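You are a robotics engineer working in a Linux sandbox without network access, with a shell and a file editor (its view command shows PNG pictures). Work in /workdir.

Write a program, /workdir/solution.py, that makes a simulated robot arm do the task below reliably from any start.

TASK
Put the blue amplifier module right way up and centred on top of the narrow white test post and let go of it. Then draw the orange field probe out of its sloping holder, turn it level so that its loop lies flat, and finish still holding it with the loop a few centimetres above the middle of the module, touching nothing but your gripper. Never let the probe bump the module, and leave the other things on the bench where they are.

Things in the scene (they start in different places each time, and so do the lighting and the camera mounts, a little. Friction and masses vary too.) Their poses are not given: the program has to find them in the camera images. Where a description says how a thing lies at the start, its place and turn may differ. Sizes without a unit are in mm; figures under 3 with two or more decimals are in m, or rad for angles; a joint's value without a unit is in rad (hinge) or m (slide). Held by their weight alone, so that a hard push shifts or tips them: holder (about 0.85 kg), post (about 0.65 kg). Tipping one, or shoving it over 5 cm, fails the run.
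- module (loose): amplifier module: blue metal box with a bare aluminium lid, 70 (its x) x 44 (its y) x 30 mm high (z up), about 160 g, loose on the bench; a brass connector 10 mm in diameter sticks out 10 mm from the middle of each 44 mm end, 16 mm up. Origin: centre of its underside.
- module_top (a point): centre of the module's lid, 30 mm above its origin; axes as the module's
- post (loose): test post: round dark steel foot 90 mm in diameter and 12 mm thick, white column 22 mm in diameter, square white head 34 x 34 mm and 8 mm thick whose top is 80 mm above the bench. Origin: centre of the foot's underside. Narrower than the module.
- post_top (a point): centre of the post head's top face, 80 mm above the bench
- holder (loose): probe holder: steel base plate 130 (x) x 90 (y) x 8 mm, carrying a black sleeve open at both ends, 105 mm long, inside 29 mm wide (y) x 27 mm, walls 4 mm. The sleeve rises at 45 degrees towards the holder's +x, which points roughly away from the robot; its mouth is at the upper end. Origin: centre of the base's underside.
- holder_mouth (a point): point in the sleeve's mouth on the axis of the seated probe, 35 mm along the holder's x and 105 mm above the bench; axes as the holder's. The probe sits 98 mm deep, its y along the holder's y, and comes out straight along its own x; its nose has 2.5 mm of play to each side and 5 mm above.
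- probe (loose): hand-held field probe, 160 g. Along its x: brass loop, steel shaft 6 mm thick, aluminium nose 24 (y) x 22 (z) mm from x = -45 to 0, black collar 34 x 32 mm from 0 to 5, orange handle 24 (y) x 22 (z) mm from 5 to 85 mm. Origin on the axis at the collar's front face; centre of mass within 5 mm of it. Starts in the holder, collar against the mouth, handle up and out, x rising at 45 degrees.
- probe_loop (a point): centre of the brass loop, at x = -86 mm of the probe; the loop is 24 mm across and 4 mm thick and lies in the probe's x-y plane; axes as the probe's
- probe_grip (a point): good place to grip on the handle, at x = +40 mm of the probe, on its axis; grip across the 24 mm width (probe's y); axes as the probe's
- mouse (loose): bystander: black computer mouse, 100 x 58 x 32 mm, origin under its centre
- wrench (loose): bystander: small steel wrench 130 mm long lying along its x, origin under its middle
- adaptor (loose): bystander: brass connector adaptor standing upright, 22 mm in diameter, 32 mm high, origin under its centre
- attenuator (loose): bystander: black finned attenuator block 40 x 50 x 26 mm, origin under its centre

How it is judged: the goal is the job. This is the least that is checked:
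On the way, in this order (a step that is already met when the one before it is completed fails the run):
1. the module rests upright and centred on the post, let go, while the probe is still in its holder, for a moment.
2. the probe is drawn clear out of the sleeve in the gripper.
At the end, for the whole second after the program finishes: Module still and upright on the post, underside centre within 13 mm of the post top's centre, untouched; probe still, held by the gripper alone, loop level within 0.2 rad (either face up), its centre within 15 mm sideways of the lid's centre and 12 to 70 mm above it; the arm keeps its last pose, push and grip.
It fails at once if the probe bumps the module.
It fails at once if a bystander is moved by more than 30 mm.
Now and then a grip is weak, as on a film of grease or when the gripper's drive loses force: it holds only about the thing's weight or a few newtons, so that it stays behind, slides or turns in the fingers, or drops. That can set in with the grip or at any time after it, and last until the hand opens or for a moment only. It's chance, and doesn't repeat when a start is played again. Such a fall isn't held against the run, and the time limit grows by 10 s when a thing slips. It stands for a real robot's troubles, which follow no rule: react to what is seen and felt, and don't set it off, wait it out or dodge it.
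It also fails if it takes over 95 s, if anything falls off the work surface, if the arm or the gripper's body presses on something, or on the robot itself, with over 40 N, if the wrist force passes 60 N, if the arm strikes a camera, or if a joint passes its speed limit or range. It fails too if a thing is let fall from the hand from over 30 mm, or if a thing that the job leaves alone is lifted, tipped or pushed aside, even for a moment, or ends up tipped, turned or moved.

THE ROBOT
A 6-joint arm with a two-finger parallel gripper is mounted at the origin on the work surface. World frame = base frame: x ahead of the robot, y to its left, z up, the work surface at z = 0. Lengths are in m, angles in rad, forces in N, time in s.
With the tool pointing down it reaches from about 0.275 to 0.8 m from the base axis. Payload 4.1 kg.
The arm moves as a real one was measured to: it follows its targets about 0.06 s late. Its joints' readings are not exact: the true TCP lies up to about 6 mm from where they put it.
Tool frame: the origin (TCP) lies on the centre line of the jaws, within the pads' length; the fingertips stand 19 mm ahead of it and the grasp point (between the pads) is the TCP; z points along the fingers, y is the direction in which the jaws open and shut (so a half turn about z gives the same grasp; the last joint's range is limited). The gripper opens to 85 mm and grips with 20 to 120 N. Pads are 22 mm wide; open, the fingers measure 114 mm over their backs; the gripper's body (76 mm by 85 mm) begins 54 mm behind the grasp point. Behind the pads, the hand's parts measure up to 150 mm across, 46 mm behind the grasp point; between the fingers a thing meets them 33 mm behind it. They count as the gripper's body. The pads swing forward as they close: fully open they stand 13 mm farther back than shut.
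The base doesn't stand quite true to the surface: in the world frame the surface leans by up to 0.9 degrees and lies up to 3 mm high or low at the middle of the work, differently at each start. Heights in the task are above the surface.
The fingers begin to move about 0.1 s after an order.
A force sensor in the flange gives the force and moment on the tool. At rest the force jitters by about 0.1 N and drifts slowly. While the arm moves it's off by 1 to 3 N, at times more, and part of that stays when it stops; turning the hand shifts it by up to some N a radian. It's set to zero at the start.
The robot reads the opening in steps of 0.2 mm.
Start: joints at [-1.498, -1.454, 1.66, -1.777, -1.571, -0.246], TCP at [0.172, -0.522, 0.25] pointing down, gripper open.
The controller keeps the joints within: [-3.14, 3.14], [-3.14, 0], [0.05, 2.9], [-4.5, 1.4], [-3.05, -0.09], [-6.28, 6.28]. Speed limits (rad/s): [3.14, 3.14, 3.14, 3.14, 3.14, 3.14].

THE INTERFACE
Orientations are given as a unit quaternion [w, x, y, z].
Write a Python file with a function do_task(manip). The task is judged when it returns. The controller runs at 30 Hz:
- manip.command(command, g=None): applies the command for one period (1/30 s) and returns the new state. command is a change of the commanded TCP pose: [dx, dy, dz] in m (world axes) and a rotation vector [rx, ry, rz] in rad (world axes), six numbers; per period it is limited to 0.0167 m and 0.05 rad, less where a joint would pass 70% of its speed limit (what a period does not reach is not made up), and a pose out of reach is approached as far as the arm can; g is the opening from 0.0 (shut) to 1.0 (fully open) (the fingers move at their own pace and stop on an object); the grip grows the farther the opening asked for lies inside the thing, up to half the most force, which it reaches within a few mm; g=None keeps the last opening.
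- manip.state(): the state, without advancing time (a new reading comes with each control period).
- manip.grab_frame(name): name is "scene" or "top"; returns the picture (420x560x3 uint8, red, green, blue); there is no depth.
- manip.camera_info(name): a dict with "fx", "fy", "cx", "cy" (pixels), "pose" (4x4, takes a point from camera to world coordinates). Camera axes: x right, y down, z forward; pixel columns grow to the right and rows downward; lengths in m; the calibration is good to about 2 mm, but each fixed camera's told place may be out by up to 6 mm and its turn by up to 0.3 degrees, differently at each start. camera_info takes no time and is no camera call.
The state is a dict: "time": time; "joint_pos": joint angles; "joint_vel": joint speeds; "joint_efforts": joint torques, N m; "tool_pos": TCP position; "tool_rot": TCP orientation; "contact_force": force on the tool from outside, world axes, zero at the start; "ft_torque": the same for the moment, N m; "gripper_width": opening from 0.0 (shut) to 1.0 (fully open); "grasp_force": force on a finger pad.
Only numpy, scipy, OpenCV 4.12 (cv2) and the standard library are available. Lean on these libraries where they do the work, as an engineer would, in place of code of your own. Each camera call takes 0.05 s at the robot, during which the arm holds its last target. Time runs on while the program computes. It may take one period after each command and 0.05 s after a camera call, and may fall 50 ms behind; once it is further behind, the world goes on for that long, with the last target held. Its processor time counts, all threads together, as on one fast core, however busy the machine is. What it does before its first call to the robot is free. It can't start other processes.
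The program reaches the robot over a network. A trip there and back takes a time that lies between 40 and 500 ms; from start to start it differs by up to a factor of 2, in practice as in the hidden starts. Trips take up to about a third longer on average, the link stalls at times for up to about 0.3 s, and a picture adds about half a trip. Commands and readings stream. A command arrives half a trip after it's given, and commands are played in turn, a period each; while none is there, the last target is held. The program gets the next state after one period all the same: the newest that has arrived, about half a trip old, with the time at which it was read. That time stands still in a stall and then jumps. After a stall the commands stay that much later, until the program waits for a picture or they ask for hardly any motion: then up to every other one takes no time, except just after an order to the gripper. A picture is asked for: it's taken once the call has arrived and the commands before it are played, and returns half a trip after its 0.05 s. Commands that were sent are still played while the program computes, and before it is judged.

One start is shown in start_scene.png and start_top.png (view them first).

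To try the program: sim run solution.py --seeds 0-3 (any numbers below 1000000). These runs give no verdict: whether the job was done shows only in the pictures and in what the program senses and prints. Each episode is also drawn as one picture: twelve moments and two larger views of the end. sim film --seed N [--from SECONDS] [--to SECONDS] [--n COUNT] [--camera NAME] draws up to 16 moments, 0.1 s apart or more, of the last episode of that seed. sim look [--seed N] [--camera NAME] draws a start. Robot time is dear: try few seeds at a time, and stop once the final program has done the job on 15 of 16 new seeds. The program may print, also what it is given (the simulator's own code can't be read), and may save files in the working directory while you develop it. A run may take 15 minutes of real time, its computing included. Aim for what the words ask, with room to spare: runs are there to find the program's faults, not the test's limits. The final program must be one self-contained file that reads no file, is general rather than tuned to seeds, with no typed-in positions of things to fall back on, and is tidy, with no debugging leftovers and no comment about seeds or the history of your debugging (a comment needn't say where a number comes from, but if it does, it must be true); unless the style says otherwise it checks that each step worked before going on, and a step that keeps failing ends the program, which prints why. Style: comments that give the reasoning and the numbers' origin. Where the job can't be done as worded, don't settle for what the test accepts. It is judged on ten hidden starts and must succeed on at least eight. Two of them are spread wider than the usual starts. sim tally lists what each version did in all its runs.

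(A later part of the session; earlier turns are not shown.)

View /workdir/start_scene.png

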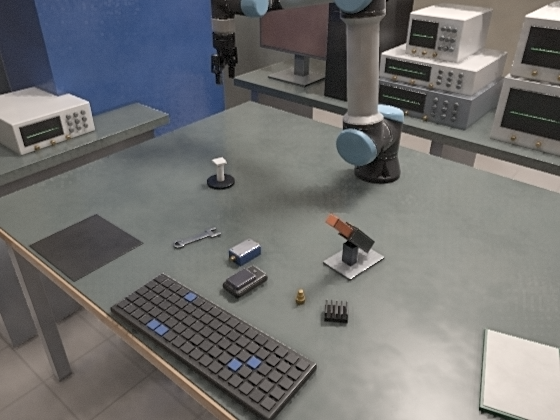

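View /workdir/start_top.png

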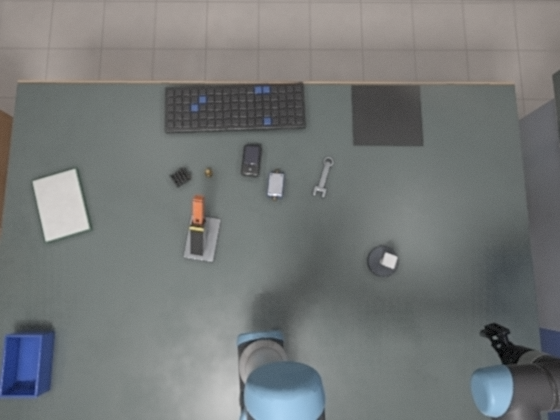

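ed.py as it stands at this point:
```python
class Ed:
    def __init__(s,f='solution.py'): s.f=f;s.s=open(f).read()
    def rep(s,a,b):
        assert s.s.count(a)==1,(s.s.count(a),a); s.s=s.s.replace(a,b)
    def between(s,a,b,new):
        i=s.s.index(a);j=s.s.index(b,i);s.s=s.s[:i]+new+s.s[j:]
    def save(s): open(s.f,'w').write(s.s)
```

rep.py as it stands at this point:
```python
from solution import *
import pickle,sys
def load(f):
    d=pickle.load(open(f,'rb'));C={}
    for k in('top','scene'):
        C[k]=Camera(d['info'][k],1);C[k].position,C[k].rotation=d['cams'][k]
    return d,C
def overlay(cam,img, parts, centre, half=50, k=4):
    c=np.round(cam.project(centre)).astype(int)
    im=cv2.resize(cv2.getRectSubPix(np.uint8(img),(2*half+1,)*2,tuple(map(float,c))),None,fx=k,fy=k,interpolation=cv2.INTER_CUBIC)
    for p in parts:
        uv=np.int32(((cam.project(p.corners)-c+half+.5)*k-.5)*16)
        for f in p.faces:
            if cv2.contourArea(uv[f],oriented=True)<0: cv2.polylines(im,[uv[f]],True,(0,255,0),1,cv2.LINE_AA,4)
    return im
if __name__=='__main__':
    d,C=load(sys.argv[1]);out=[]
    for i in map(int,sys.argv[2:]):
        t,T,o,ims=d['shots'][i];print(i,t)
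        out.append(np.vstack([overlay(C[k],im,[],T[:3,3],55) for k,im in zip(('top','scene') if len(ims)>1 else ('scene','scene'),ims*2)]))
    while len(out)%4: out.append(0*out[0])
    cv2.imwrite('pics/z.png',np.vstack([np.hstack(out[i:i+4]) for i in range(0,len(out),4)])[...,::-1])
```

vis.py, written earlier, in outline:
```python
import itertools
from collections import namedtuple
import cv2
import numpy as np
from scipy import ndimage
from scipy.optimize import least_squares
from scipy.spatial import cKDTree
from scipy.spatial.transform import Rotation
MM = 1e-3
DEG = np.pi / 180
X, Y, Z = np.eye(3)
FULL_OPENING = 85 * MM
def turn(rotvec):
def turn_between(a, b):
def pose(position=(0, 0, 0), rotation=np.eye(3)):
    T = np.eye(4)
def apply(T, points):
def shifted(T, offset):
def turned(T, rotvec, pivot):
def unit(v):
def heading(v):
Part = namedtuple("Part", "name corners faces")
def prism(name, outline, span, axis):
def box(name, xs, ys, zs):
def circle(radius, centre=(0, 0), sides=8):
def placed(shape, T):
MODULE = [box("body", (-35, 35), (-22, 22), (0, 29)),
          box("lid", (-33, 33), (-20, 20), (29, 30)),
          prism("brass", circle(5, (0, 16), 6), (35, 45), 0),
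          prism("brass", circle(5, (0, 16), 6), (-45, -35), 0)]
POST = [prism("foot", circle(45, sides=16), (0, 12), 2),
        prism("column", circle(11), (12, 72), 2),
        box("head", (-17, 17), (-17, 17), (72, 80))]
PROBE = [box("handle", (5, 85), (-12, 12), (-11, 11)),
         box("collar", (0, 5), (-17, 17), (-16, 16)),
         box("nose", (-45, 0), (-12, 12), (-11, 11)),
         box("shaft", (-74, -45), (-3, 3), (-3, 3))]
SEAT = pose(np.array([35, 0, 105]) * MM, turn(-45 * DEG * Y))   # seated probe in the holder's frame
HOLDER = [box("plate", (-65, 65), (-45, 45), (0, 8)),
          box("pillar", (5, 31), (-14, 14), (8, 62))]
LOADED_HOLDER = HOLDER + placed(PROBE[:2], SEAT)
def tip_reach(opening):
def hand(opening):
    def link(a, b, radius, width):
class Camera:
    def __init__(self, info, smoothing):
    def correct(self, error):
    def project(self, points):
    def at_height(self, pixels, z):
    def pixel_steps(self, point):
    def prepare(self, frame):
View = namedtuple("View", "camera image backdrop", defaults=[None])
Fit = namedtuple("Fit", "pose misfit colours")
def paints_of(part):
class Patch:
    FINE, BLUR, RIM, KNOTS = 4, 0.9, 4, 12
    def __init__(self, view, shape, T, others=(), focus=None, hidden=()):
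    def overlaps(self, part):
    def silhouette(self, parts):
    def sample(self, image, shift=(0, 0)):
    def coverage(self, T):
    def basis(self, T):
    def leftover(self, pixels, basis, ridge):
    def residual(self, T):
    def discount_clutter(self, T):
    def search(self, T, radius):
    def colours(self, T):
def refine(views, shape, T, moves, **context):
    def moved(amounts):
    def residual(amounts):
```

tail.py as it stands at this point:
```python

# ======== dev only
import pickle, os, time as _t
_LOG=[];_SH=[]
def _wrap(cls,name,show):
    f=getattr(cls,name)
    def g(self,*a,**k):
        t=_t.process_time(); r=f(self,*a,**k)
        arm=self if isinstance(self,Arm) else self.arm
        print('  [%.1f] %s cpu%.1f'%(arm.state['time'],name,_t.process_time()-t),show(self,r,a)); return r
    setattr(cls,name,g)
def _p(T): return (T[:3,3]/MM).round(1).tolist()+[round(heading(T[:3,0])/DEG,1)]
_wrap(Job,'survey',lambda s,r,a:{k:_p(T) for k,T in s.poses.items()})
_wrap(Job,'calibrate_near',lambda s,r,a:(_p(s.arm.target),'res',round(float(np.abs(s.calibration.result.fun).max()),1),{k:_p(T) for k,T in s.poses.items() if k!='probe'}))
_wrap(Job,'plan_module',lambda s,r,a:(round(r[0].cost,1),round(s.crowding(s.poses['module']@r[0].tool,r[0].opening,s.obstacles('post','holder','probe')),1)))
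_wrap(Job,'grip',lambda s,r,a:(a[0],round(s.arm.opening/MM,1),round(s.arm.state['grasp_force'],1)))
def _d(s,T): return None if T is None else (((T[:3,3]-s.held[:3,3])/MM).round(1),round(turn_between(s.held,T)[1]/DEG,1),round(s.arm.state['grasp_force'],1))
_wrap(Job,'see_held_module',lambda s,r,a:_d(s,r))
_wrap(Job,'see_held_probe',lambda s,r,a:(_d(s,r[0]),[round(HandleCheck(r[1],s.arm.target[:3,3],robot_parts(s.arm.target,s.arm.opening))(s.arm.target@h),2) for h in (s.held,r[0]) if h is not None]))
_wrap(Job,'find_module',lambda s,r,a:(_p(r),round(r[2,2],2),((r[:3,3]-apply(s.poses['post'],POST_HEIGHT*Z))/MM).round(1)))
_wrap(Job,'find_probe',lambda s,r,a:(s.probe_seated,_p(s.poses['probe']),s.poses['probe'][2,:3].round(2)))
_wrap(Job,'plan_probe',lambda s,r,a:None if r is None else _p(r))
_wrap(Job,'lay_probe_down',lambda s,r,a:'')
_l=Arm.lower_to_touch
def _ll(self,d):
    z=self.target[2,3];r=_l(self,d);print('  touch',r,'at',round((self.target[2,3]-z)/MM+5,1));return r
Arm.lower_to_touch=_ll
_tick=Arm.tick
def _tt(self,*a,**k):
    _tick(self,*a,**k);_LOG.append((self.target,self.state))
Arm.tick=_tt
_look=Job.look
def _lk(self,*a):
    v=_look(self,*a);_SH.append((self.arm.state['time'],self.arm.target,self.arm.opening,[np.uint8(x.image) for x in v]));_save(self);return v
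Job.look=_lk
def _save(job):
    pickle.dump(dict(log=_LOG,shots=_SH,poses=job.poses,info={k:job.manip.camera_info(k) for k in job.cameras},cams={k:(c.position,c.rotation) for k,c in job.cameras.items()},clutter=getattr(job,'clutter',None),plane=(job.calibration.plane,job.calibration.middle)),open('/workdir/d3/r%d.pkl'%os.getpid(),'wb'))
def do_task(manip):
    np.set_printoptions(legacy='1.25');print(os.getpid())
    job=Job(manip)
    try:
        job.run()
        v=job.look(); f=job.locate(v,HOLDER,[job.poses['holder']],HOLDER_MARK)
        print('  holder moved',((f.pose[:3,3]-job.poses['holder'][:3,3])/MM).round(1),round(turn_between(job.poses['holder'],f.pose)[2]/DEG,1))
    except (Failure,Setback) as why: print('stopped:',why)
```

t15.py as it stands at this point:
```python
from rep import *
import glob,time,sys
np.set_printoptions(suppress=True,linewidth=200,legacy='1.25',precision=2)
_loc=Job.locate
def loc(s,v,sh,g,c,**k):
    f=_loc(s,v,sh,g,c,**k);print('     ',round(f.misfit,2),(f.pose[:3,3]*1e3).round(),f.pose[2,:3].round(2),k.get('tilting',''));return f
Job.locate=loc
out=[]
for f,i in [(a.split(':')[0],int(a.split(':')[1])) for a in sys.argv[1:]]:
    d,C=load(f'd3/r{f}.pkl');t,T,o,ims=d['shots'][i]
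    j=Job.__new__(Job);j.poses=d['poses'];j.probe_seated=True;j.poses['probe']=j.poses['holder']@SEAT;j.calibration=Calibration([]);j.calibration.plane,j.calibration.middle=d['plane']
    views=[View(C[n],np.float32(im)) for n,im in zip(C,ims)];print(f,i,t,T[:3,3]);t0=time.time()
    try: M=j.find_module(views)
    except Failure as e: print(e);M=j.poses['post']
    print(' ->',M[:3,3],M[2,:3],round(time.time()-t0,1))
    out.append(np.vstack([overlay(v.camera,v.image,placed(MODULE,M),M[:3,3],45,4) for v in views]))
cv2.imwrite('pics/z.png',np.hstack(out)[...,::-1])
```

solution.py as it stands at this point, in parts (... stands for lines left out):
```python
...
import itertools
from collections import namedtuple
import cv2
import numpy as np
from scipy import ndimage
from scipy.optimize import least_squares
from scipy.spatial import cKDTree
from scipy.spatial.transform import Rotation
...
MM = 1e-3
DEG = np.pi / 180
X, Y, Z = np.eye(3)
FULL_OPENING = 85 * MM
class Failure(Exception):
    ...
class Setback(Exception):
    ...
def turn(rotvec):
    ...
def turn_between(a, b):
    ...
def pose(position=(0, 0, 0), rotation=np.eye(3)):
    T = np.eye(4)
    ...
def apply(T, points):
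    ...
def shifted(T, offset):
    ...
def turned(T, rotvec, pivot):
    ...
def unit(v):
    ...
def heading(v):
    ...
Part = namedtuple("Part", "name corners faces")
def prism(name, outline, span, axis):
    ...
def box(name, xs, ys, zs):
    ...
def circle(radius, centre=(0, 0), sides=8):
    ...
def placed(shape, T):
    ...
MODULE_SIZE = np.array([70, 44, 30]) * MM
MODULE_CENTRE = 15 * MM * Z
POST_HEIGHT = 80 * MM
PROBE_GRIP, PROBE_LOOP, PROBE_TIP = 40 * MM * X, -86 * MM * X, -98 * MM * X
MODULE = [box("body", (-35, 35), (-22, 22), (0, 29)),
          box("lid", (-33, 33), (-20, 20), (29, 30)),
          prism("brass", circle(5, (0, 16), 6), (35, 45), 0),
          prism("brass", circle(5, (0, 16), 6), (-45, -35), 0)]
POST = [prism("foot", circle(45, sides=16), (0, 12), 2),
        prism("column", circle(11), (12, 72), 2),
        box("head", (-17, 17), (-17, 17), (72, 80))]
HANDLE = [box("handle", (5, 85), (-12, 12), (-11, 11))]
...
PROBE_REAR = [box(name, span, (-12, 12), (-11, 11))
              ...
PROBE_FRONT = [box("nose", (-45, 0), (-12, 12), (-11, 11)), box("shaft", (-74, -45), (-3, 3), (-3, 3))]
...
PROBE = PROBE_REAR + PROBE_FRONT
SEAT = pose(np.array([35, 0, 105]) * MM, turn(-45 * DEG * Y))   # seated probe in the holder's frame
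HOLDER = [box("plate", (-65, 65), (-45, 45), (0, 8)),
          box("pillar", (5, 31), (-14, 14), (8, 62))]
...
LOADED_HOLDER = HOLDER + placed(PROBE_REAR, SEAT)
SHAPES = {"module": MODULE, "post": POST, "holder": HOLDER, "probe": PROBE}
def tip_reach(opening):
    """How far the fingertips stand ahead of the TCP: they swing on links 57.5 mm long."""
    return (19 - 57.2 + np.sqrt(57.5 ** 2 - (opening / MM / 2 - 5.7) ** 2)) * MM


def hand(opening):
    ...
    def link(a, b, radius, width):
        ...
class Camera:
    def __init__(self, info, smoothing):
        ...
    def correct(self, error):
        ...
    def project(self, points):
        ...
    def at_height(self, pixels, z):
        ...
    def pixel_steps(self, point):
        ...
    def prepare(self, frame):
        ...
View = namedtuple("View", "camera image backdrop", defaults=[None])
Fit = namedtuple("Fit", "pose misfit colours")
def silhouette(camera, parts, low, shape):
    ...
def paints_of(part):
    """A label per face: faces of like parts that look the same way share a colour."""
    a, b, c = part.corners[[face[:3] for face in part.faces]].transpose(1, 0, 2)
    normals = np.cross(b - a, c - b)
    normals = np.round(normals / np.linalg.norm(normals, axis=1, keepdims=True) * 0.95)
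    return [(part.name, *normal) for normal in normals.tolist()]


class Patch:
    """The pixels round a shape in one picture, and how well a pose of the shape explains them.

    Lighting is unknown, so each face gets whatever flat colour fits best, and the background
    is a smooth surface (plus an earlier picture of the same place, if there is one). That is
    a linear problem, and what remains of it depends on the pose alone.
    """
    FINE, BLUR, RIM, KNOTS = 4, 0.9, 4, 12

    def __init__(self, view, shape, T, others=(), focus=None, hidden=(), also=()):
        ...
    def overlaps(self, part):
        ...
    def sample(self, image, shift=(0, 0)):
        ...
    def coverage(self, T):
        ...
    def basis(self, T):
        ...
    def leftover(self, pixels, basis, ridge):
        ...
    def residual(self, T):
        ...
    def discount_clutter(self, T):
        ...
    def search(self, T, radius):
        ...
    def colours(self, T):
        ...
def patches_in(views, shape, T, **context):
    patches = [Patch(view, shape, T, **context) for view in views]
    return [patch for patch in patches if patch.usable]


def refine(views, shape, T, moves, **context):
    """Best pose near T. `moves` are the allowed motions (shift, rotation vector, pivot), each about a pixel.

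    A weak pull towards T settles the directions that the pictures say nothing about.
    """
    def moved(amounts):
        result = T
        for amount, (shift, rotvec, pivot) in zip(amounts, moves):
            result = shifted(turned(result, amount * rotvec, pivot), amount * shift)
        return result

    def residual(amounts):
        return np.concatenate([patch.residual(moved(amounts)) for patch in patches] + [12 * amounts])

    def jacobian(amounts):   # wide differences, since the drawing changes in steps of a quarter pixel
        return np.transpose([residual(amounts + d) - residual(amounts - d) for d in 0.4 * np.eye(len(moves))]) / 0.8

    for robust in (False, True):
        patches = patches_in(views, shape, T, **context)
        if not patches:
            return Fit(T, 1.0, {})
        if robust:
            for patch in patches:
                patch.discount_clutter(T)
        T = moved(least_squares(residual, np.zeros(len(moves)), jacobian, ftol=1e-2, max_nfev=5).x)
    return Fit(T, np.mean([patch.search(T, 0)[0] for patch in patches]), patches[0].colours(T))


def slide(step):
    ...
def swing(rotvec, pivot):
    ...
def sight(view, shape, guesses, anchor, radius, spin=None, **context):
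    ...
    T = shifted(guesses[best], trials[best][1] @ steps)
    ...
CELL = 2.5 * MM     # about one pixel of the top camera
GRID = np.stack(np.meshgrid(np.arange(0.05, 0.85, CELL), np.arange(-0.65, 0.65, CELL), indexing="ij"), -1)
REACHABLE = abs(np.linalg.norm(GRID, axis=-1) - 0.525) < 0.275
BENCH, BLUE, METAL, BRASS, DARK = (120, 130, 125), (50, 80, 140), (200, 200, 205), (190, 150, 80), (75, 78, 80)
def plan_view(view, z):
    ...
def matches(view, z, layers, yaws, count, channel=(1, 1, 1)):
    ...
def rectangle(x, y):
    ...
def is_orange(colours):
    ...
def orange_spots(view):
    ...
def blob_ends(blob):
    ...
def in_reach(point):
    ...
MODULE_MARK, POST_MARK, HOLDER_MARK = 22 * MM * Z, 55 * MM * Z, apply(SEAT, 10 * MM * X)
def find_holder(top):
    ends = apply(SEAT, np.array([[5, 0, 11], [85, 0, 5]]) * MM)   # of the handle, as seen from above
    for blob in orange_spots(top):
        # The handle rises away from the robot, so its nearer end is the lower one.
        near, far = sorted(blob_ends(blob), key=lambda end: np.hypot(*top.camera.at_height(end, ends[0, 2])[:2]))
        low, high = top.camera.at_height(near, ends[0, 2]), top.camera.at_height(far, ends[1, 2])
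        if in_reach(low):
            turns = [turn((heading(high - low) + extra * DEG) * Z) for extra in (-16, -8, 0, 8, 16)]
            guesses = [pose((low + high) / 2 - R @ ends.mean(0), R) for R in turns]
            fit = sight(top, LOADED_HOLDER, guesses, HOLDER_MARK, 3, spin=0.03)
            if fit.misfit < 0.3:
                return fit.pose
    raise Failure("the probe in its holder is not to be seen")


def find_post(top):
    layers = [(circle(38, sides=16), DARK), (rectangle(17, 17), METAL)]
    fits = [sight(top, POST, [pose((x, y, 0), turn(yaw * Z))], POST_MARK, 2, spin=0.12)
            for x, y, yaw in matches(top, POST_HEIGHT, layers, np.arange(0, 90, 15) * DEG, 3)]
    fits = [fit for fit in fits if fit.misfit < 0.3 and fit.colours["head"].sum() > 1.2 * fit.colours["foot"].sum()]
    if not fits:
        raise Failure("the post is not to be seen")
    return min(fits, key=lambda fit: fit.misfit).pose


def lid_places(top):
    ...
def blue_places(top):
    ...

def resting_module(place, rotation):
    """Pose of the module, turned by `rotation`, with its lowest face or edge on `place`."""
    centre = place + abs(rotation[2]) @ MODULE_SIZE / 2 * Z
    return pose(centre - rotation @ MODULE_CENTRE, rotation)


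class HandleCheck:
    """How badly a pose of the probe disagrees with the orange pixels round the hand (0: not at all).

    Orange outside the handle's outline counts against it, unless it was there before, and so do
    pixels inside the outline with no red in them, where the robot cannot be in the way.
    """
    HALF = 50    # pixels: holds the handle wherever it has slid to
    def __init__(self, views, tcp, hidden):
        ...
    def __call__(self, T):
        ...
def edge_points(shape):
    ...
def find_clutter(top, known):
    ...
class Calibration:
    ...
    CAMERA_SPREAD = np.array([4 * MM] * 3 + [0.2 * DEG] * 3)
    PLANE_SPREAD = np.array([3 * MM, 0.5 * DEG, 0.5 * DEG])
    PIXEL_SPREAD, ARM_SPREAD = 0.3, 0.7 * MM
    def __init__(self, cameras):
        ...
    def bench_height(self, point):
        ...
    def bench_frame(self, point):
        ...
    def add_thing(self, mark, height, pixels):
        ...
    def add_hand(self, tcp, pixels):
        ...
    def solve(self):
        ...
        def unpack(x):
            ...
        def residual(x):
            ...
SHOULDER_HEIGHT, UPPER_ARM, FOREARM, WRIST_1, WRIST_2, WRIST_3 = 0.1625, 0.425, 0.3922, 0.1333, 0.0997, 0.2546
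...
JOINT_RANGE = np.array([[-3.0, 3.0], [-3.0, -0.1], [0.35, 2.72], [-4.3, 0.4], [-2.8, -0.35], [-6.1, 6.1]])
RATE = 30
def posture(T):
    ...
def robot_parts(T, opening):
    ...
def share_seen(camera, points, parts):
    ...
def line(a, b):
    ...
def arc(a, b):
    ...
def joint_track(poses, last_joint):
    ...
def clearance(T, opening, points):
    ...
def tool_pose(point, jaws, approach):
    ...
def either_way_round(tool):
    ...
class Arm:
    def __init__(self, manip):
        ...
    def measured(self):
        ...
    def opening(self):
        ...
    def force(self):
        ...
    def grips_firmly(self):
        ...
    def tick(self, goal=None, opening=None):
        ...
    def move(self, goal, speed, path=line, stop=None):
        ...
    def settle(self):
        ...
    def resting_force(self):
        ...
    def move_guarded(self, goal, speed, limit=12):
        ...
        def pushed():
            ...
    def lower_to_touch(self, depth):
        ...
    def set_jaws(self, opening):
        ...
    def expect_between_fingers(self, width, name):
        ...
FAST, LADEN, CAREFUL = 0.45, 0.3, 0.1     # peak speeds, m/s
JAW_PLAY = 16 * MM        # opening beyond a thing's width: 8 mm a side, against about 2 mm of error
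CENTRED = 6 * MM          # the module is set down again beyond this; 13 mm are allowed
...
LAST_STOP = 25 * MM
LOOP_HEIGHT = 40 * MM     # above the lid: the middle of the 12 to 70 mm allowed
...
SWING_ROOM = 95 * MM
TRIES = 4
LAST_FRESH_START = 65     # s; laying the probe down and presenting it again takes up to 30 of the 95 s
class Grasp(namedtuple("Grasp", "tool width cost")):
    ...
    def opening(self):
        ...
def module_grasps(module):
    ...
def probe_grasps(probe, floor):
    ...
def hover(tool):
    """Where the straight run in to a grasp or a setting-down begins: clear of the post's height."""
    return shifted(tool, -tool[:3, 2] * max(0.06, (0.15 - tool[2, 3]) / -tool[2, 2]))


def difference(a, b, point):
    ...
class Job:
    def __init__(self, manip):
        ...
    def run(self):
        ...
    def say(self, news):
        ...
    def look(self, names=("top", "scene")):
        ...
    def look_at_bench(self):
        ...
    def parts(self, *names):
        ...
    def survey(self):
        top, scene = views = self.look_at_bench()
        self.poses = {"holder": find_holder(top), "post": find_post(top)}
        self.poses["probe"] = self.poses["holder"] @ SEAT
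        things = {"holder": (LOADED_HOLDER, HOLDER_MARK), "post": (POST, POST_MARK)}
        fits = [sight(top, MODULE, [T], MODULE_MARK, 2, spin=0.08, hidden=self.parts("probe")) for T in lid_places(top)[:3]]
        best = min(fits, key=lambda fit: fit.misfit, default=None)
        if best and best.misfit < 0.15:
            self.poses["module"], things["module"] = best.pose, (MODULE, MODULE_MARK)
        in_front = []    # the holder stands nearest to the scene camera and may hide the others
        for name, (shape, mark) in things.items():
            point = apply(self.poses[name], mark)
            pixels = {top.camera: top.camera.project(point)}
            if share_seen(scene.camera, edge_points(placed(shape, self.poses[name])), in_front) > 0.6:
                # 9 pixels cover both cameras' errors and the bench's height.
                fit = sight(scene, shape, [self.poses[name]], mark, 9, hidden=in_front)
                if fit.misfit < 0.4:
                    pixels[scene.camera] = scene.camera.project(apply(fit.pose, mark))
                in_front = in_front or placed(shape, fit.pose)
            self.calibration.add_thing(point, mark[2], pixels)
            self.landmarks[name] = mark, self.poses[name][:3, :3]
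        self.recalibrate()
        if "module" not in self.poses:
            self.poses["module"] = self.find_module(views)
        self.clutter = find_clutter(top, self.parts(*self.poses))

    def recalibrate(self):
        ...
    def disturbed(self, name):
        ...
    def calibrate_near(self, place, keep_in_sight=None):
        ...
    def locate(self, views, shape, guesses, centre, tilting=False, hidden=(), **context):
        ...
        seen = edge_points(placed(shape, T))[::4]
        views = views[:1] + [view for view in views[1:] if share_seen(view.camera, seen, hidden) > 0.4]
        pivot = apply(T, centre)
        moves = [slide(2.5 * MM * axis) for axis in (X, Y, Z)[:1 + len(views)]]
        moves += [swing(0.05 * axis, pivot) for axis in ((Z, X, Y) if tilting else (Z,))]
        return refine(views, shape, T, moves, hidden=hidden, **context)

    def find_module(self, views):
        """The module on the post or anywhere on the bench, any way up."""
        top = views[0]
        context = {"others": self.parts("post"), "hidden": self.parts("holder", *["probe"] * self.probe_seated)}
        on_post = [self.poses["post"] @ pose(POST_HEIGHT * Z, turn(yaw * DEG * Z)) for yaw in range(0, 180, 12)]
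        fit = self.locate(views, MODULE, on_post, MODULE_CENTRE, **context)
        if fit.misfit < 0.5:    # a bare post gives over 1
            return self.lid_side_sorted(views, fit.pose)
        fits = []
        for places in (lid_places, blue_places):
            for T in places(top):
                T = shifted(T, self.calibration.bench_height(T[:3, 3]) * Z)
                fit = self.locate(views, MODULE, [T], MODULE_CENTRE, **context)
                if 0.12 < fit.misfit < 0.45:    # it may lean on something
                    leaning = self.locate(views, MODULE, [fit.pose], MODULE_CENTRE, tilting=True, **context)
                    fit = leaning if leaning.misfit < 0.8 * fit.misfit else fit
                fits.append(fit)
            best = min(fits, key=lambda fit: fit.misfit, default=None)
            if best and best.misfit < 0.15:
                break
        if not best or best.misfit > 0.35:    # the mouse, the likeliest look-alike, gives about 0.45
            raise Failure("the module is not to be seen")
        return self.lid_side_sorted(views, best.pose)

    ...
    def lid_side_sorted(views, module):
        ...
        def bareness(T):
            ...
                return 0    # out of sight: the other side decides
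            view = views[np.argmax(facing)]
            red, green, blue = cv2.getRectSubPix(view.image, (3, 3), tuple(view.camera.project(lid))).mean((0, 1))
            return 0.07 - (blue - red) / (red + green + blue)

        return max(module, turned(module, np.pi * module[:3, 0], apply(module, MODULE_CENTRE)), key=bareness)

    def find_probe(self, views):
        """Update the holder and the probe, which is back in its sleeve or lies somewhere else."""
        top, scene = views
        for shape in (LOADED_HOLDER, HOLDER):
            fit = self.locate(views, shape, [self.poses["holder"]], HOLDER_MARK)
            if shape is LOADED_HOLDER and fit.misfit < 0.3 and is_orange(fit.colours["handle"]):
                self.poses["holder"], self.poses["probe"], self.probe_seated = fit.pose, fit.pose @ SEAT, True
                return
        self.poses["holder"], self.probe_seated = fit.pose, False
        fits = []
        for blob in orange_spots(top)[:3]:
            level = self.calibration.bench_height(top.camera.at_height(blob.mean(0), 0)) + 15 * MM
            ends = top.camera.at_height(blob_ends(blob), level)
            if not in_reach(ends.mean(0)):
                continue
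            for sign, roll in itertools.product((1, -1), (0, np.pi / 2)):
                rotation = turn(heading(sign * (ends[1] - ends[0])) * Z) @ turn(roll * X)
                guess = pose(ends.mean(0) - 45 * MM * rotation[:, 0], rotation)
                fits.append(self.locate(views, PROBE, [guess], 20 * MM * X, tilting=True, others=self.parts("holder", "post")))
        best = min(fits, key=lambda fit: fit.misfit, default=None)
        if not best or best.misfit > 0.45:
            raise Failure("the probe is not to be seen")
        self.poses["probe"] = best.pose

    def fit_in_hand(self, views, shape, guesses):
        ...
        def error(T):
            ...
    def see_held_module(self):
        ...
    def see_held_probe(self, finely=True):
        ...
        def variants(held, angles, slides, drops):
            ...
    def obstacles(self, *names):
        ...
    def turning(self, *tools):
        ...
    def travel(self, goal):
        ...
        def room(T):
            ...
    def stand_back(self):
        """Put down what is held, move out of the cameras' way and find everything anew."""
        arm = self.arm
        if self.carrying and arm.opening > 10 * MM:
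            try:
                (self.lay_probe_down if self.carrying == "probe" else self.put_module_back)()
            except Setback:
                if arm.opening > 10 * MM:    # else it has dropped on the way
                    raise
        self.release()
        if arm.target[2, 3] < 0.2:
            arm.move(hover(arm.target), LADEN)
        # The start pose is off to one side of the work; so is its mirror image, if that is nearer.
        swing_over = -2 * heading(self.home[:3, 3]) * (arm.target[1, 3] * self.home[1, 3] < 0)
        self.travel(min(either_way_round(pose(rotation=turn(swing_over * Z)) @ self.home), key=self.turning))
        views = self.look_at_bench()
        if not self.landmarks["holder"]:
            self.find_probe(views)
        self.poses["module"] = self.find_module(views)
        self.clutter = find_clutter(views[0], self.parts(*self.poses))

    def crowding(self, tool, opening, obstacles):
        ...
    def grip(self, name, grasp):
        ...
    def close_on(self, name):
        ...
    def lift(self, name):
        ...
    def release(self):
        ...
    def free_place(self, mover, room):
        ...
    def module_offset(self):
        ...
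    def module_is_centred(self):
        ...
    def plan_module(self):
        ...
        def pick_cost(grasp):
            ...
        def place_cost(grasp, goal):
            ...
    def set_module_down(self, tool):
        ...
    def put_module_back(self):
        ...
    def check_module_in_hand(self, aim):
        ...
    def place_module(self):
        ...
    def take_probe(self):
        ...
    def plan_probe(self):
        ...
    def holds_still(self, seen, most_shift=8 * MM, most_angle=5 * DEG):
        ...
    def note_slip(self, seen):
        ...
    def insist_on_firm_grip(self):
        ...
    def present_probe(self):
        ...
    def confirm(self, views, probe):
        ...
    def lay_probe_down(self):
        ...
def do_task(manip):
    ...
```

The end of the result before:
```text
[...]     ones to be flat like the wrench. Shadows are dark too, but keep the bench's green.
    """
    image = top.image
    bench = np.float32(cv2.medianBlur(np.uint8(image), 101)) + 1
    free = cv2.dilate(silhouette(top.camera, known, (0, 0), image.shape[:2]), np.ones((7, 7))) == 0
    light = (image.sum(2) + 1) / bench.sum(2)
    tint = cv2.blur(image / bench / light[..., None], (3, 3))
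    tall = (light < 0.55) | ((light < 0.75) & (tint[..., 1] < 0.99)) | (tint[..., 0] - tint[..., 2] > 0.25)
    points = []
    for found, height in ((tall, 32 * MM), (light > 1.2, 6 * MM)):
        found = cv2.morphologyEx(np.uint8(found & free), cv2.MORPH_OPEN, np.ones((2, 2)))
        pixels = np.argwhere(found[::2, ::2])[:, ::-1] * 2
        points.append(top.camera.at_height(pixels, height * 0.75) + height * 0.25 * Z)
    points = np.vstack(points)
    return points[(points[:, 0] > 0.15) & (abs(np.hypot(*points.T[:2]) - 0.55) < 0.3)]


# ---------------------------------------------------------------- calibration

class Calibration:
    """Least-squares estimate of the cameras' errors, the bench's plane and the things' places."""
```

```bash
cd /workdir; python3 - <<'E'
from ed import Ed
e=Ed()
e.between("    def find_module(self","    def find_probe",'''    def locate_module(self, views, guesses, tilting=False):
        hidden = self.parts("holder", *["probe"] * self.probe_seated)
        return self.locate(views, MODULE, guesses, MODULE_CENTRE, tilting, hidden, others=self.parts("post"))

    def find_module_on_post(self, views):
        guesses = [self.poses["post"] @ pose(POST_HEIGHT * Z, turn(yaw * DEG * Z)) for yaw in range(0, 180, 12)]
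        fit = self.locate_module(views, guesses)
        return lid_side_sorted(views, fit.pose) if fit.misfit < 0.5 else None    # a bare post gives over 1

    def find_module(self, views):
        """The module on the post or anywhere on the bench, any way up."""
        module = self.find_module_on_post(views)
        if module is not None:
            return module
        fits = []
        for places in (lid_places, blue_places):
            for T in places(views[0]):
                T = shifted(T, self.calibration.bench_height(T[:3, 3]) * Z)
                if not shows_blue(views, T):
                    continue
                fit = self.locate_module(views, [T])
                if 0.15 < fit.misfit < 0.6:    # it may lean on something
                    leaning = self.locate_module(views, [fit.pose], tilting=True)
                    fit = leaning if leaning.misfit < 0.8 * fit.misfit else fit
                fits.append(fit)
            best = min(fits, key=lambda fit: fit.misfit, default=None)
            if best and best.misfit < 0.15:
                break
        if not best or best.misfit > 0.55:
            raise Failure("the module is not to be seen")
        return lid_side_sorted(views, best.pose)

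''')
e.rep("class HandleCheck:",'''def colour_at(view, point):
    return cv2.getRectSubPix(view.image, (3, 3), tuple(view.camera.project(point))).mean((0, 1))


def is_blue(colours):
    """Bluer than the lid, the bench or the mouse ever look."""
    return colours[..., 2] - colours[..., 0] > 0.09 * colours.sum(-1)


def shows_blue(views, module):
    """Whether a fair part of the module's outline is blue in one of the pictures."""
    masks = [silhouette(view.camera, placed(MODULE[:1], module), (0, 0), view.image.shape[:2]) for view in views]
    return any(is_blue(view.image[mask > 0]).sum() > 0.1 * mask.sum() for view, mask in zip(views, masks))


def lid_side_sorted(views, module):
    """The module's outline fits as well after a half roll; the lid is the side that is not blue."""
    def bareness(T):
        lid = apply(T, MODULE_SIZE[2] * Z)
        facing = [T[:3, 2] @ unit(view.camera.position - lid) for view in views]
        if max(facing) < 0.2:
            return 0    # out of sight: the other side decides
        return -1 if is_blue(colour_at(views[np.argmax(facing)], lid)) else 1

    return max(module, turned(module, np.pi * module[:3, 0], apply(module, MODULE_CENTRE)), key=bareness)


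class HandleCheck:''')
e.between("        top, scene = views\n        for shape in (LOADED","        fits = []",'''        top = views[0]
        handle_end = apply(self.poses["holder"] @ SEAT, 62 * MM * X)
        self.probe_seated = all(is_orange(colour_at(view, handle_end)) for view in views)
        shape = LOADED_HOLDER if self.probe_seated else HOLDER
        self.poses["holder"] = self.locate(views, shape, [self.poses["holder"]], HOLDER_MARK).pose
        if self.probe_seated:
            self.poses["probe"] = self.poses["holder"] @ SEAT
            return
''')
e.rep('''            self.poses["module"] = self.find_module(views)
        if goal''','''            module = self.find_module_on_post(views)
            if module is None:
                raise Setback("the module is not to be seen on the post")
            self.poses["module"] = module
        if goal''')
e.rep("(0.15 - tool[2, 3]) / -tool[2, 2]))","(0.15 - tool[2, 3]) / max(-tool[2, 2], 0.4)))")
e.rep("            if fit.misfit < 0.3:\n                return fit.pose","            if fit.misfit < 0.45:\n                return fit.pose")
e.rep('fit.misfit < 0.3 and fit.colours["head"].sum() > 1.2 * fit.colours["foot"].sum()','fit.misfit < 0.35 and fit.colours["head"].sum() > fit.colours["foot"].sum()')
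e.rep("    FINE, BLUR, RIM, KNOTS = 4, 0.9, 4, 12\n",'''    FINE = 4      # drawn this many times finer than the picture
    BLUR = 0.9    # pixels: the pictures' blur
    RIM = 4       # pixels of background kept round the outline
    KNOTS = 12    # pixels between the knots of the smooth background
''')
e.rep('''A weak pull towards T settles the directions that the pictures say nothing about.''','''A weak pull towards T settles the directions that the pictures say nothing about. A second
    pass gives less weight to pixels that fit badly, such as shadows and neighbours.''')
e.rep('''"""How far the fingertips stand ahead of the TCP: they swing on links 57.5 mm long."""''','''"""How far the fingertips stand ahead of the TCP: 19 mm shut, and 13 mm less open, on the arc of their links."""''')
e.save()
t=Ed('tail.py');t.rep("_wrap(Job,'find_probe'","_wrap(Job,'find_module_on_post',lambda s,r,a:None if r is None else ((r[:3,3]-apply(s.poses['post'],POST_HEIGHT*Z))/MM).round(1))\n_wrap(Job,'find_probe'");t.save()
E
sed -i 's/def loc(s,v,sh,g,c,\*\*k):/def loc(s,v,sh,g,c,*a,**k):/; s/_loc(s,v,sh,g,c,\*\*k)/_loc(s,v,sh,g,c,*a,**k)/' t15.py
OMP_NUM_THREADS=1 python3 t15.py 7474:4 6644:5 1060:2 3468:3 5517:4 3469:3; cat > t17.py <<'E'
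from rep import *
import vis,glob
R=pickle.load(open('fits.pkl','rb'));o=[]
for top,sc,h,p,m,h2,p2,m2 in R:
    o.append((shows_blue([sc],m2.pose),[bool(is_orange(colour_at(v,apply(f.pose@SEAT,62*MM*X)))) for v,f in((top,h),(sc,h2))]))
print(o)
E
python3 t17.py
```

```text
7474 4 27.5417 [ 0.17 -0.52  0.25]
      8.07 [ 428. -163.   81.] [ 0.01 -0.    1.  ] 
      0.37 [ 456. -358.   21.] [0. 1. 0.] 
      0.33 [ 458. -356.   19.] [-0.    0.99  0.13] 
      0.36 [ 484. -339.   22.] [ 0. -1.  0.] 
      0.35 [ 484. -340.   22.] [-0. -1. -0.] 
      0.46 [ 474. -349.   29.] [ 0.  0. -1.] 
      0.46 [ 474. -350.   28.] [-0.01 -0.01 -1.  ] 
 -> [ 0.48 -0.34  0.02] [ 0. -1.  0.] 4.4
6644 5 48.5333 [ 0.17 -0.52  0.25]
      5.18 [ 511. -232.   86.] [0.01 0.01 1.  ] 
      0.19 [ 237. -476.   28.] [0. 1. 0.] 
      0.19 [ 237. -476.   29.] [-0.03  1.    0.  ] 
      0.24 [ 262. -492.   27.] [ 0. -1.  0.] 
      0.24 [ 262. -492.   27.] [ 0. -1.  0.] 
      0.67 [ 254. -489.   39.] [ 0.  0. -1.] 
 -> [ 0.24 -0.48  0.03] [0. 1. 0.] 3.0
1060 2 18.2167 [ 0.17 -0.52  0.25]
      11.96 [ 433. -140.   82.] [ 0.01 -0.01  1.  ] 
      0.07 [ 631. -143.    0.] [0. 0. 1.] 
 -> [ 0.63 -0.14  0.  ] [0. 0. 1.] 1.4
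3468 3 21.55 [ 0.17 -0.52  0.25]
      5.14 [ 510. -232.   85.] [0.01 0.01 1.  ] 
      0.65 [ 651. -128.   23.] [0. 1. 0.] 
      0.96 [ 675. -105.   17.] [ 0. -1.  0.] 
      0.16 [ 665. -119.   29.] [ 0.  0. -1.] 
      0.19 [ 665. -118.   30.] [ 0.01 -0.04 -1.  ] 
 -> [ 0.66 -0.12  0.03] [ 0.  0. -1.] 2.6
5517 4 29.45 [ 0.17 -0.52  0.25]
      6.12 [ 372. -203.   81.] [0. 0. 1.] 
      0.2 [531. -74.  18.] [0. 1. 0.] 
      0.2 [531. -74.  18.] [-0.  1. -0.] 
      0.31 [ 532. -102.   19.] [ 0. -1.  0.] 
      0.31 [ 532. -102.   18.] [-0.01 -1.    0.03] 
      0.92 [532. -90.  28.] [ 0.  0. -1.] 
 -> [ 0.53 -0.07  0.02] [0. 1. 0.] 2.5
3469 3 23.4333 [ 0.17 -0.52  0.25]
      3.51 [ 539. -158.   87.] [-0. -0.  1.] 
      0.04 [562.  14.   3.] [0. 0. 1.] 
 -> [0.56 0.01 0.  ] [0. 0. 1.] 1.6
[(True, [True, True]), (True, [True, True]), (True, [True, True]), (True, [True, True]), (True, [True, True]), (True, [True, True]), (False, [True, True]), (False, [True, True]), (True, [True, True]), (False, [True, True]), (True, [True, True]), (True, [True, True]), (True, [True, True]), (True, [True, True]), (False, [True, True]), (True, [True, True]), (True, [True, True]), (True, [True, True]), (True, [True, True]), (True, [True, True]), (True, [True, True]), (True, [True, True]), (True, [True, True]), (False, [True, True])]
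```

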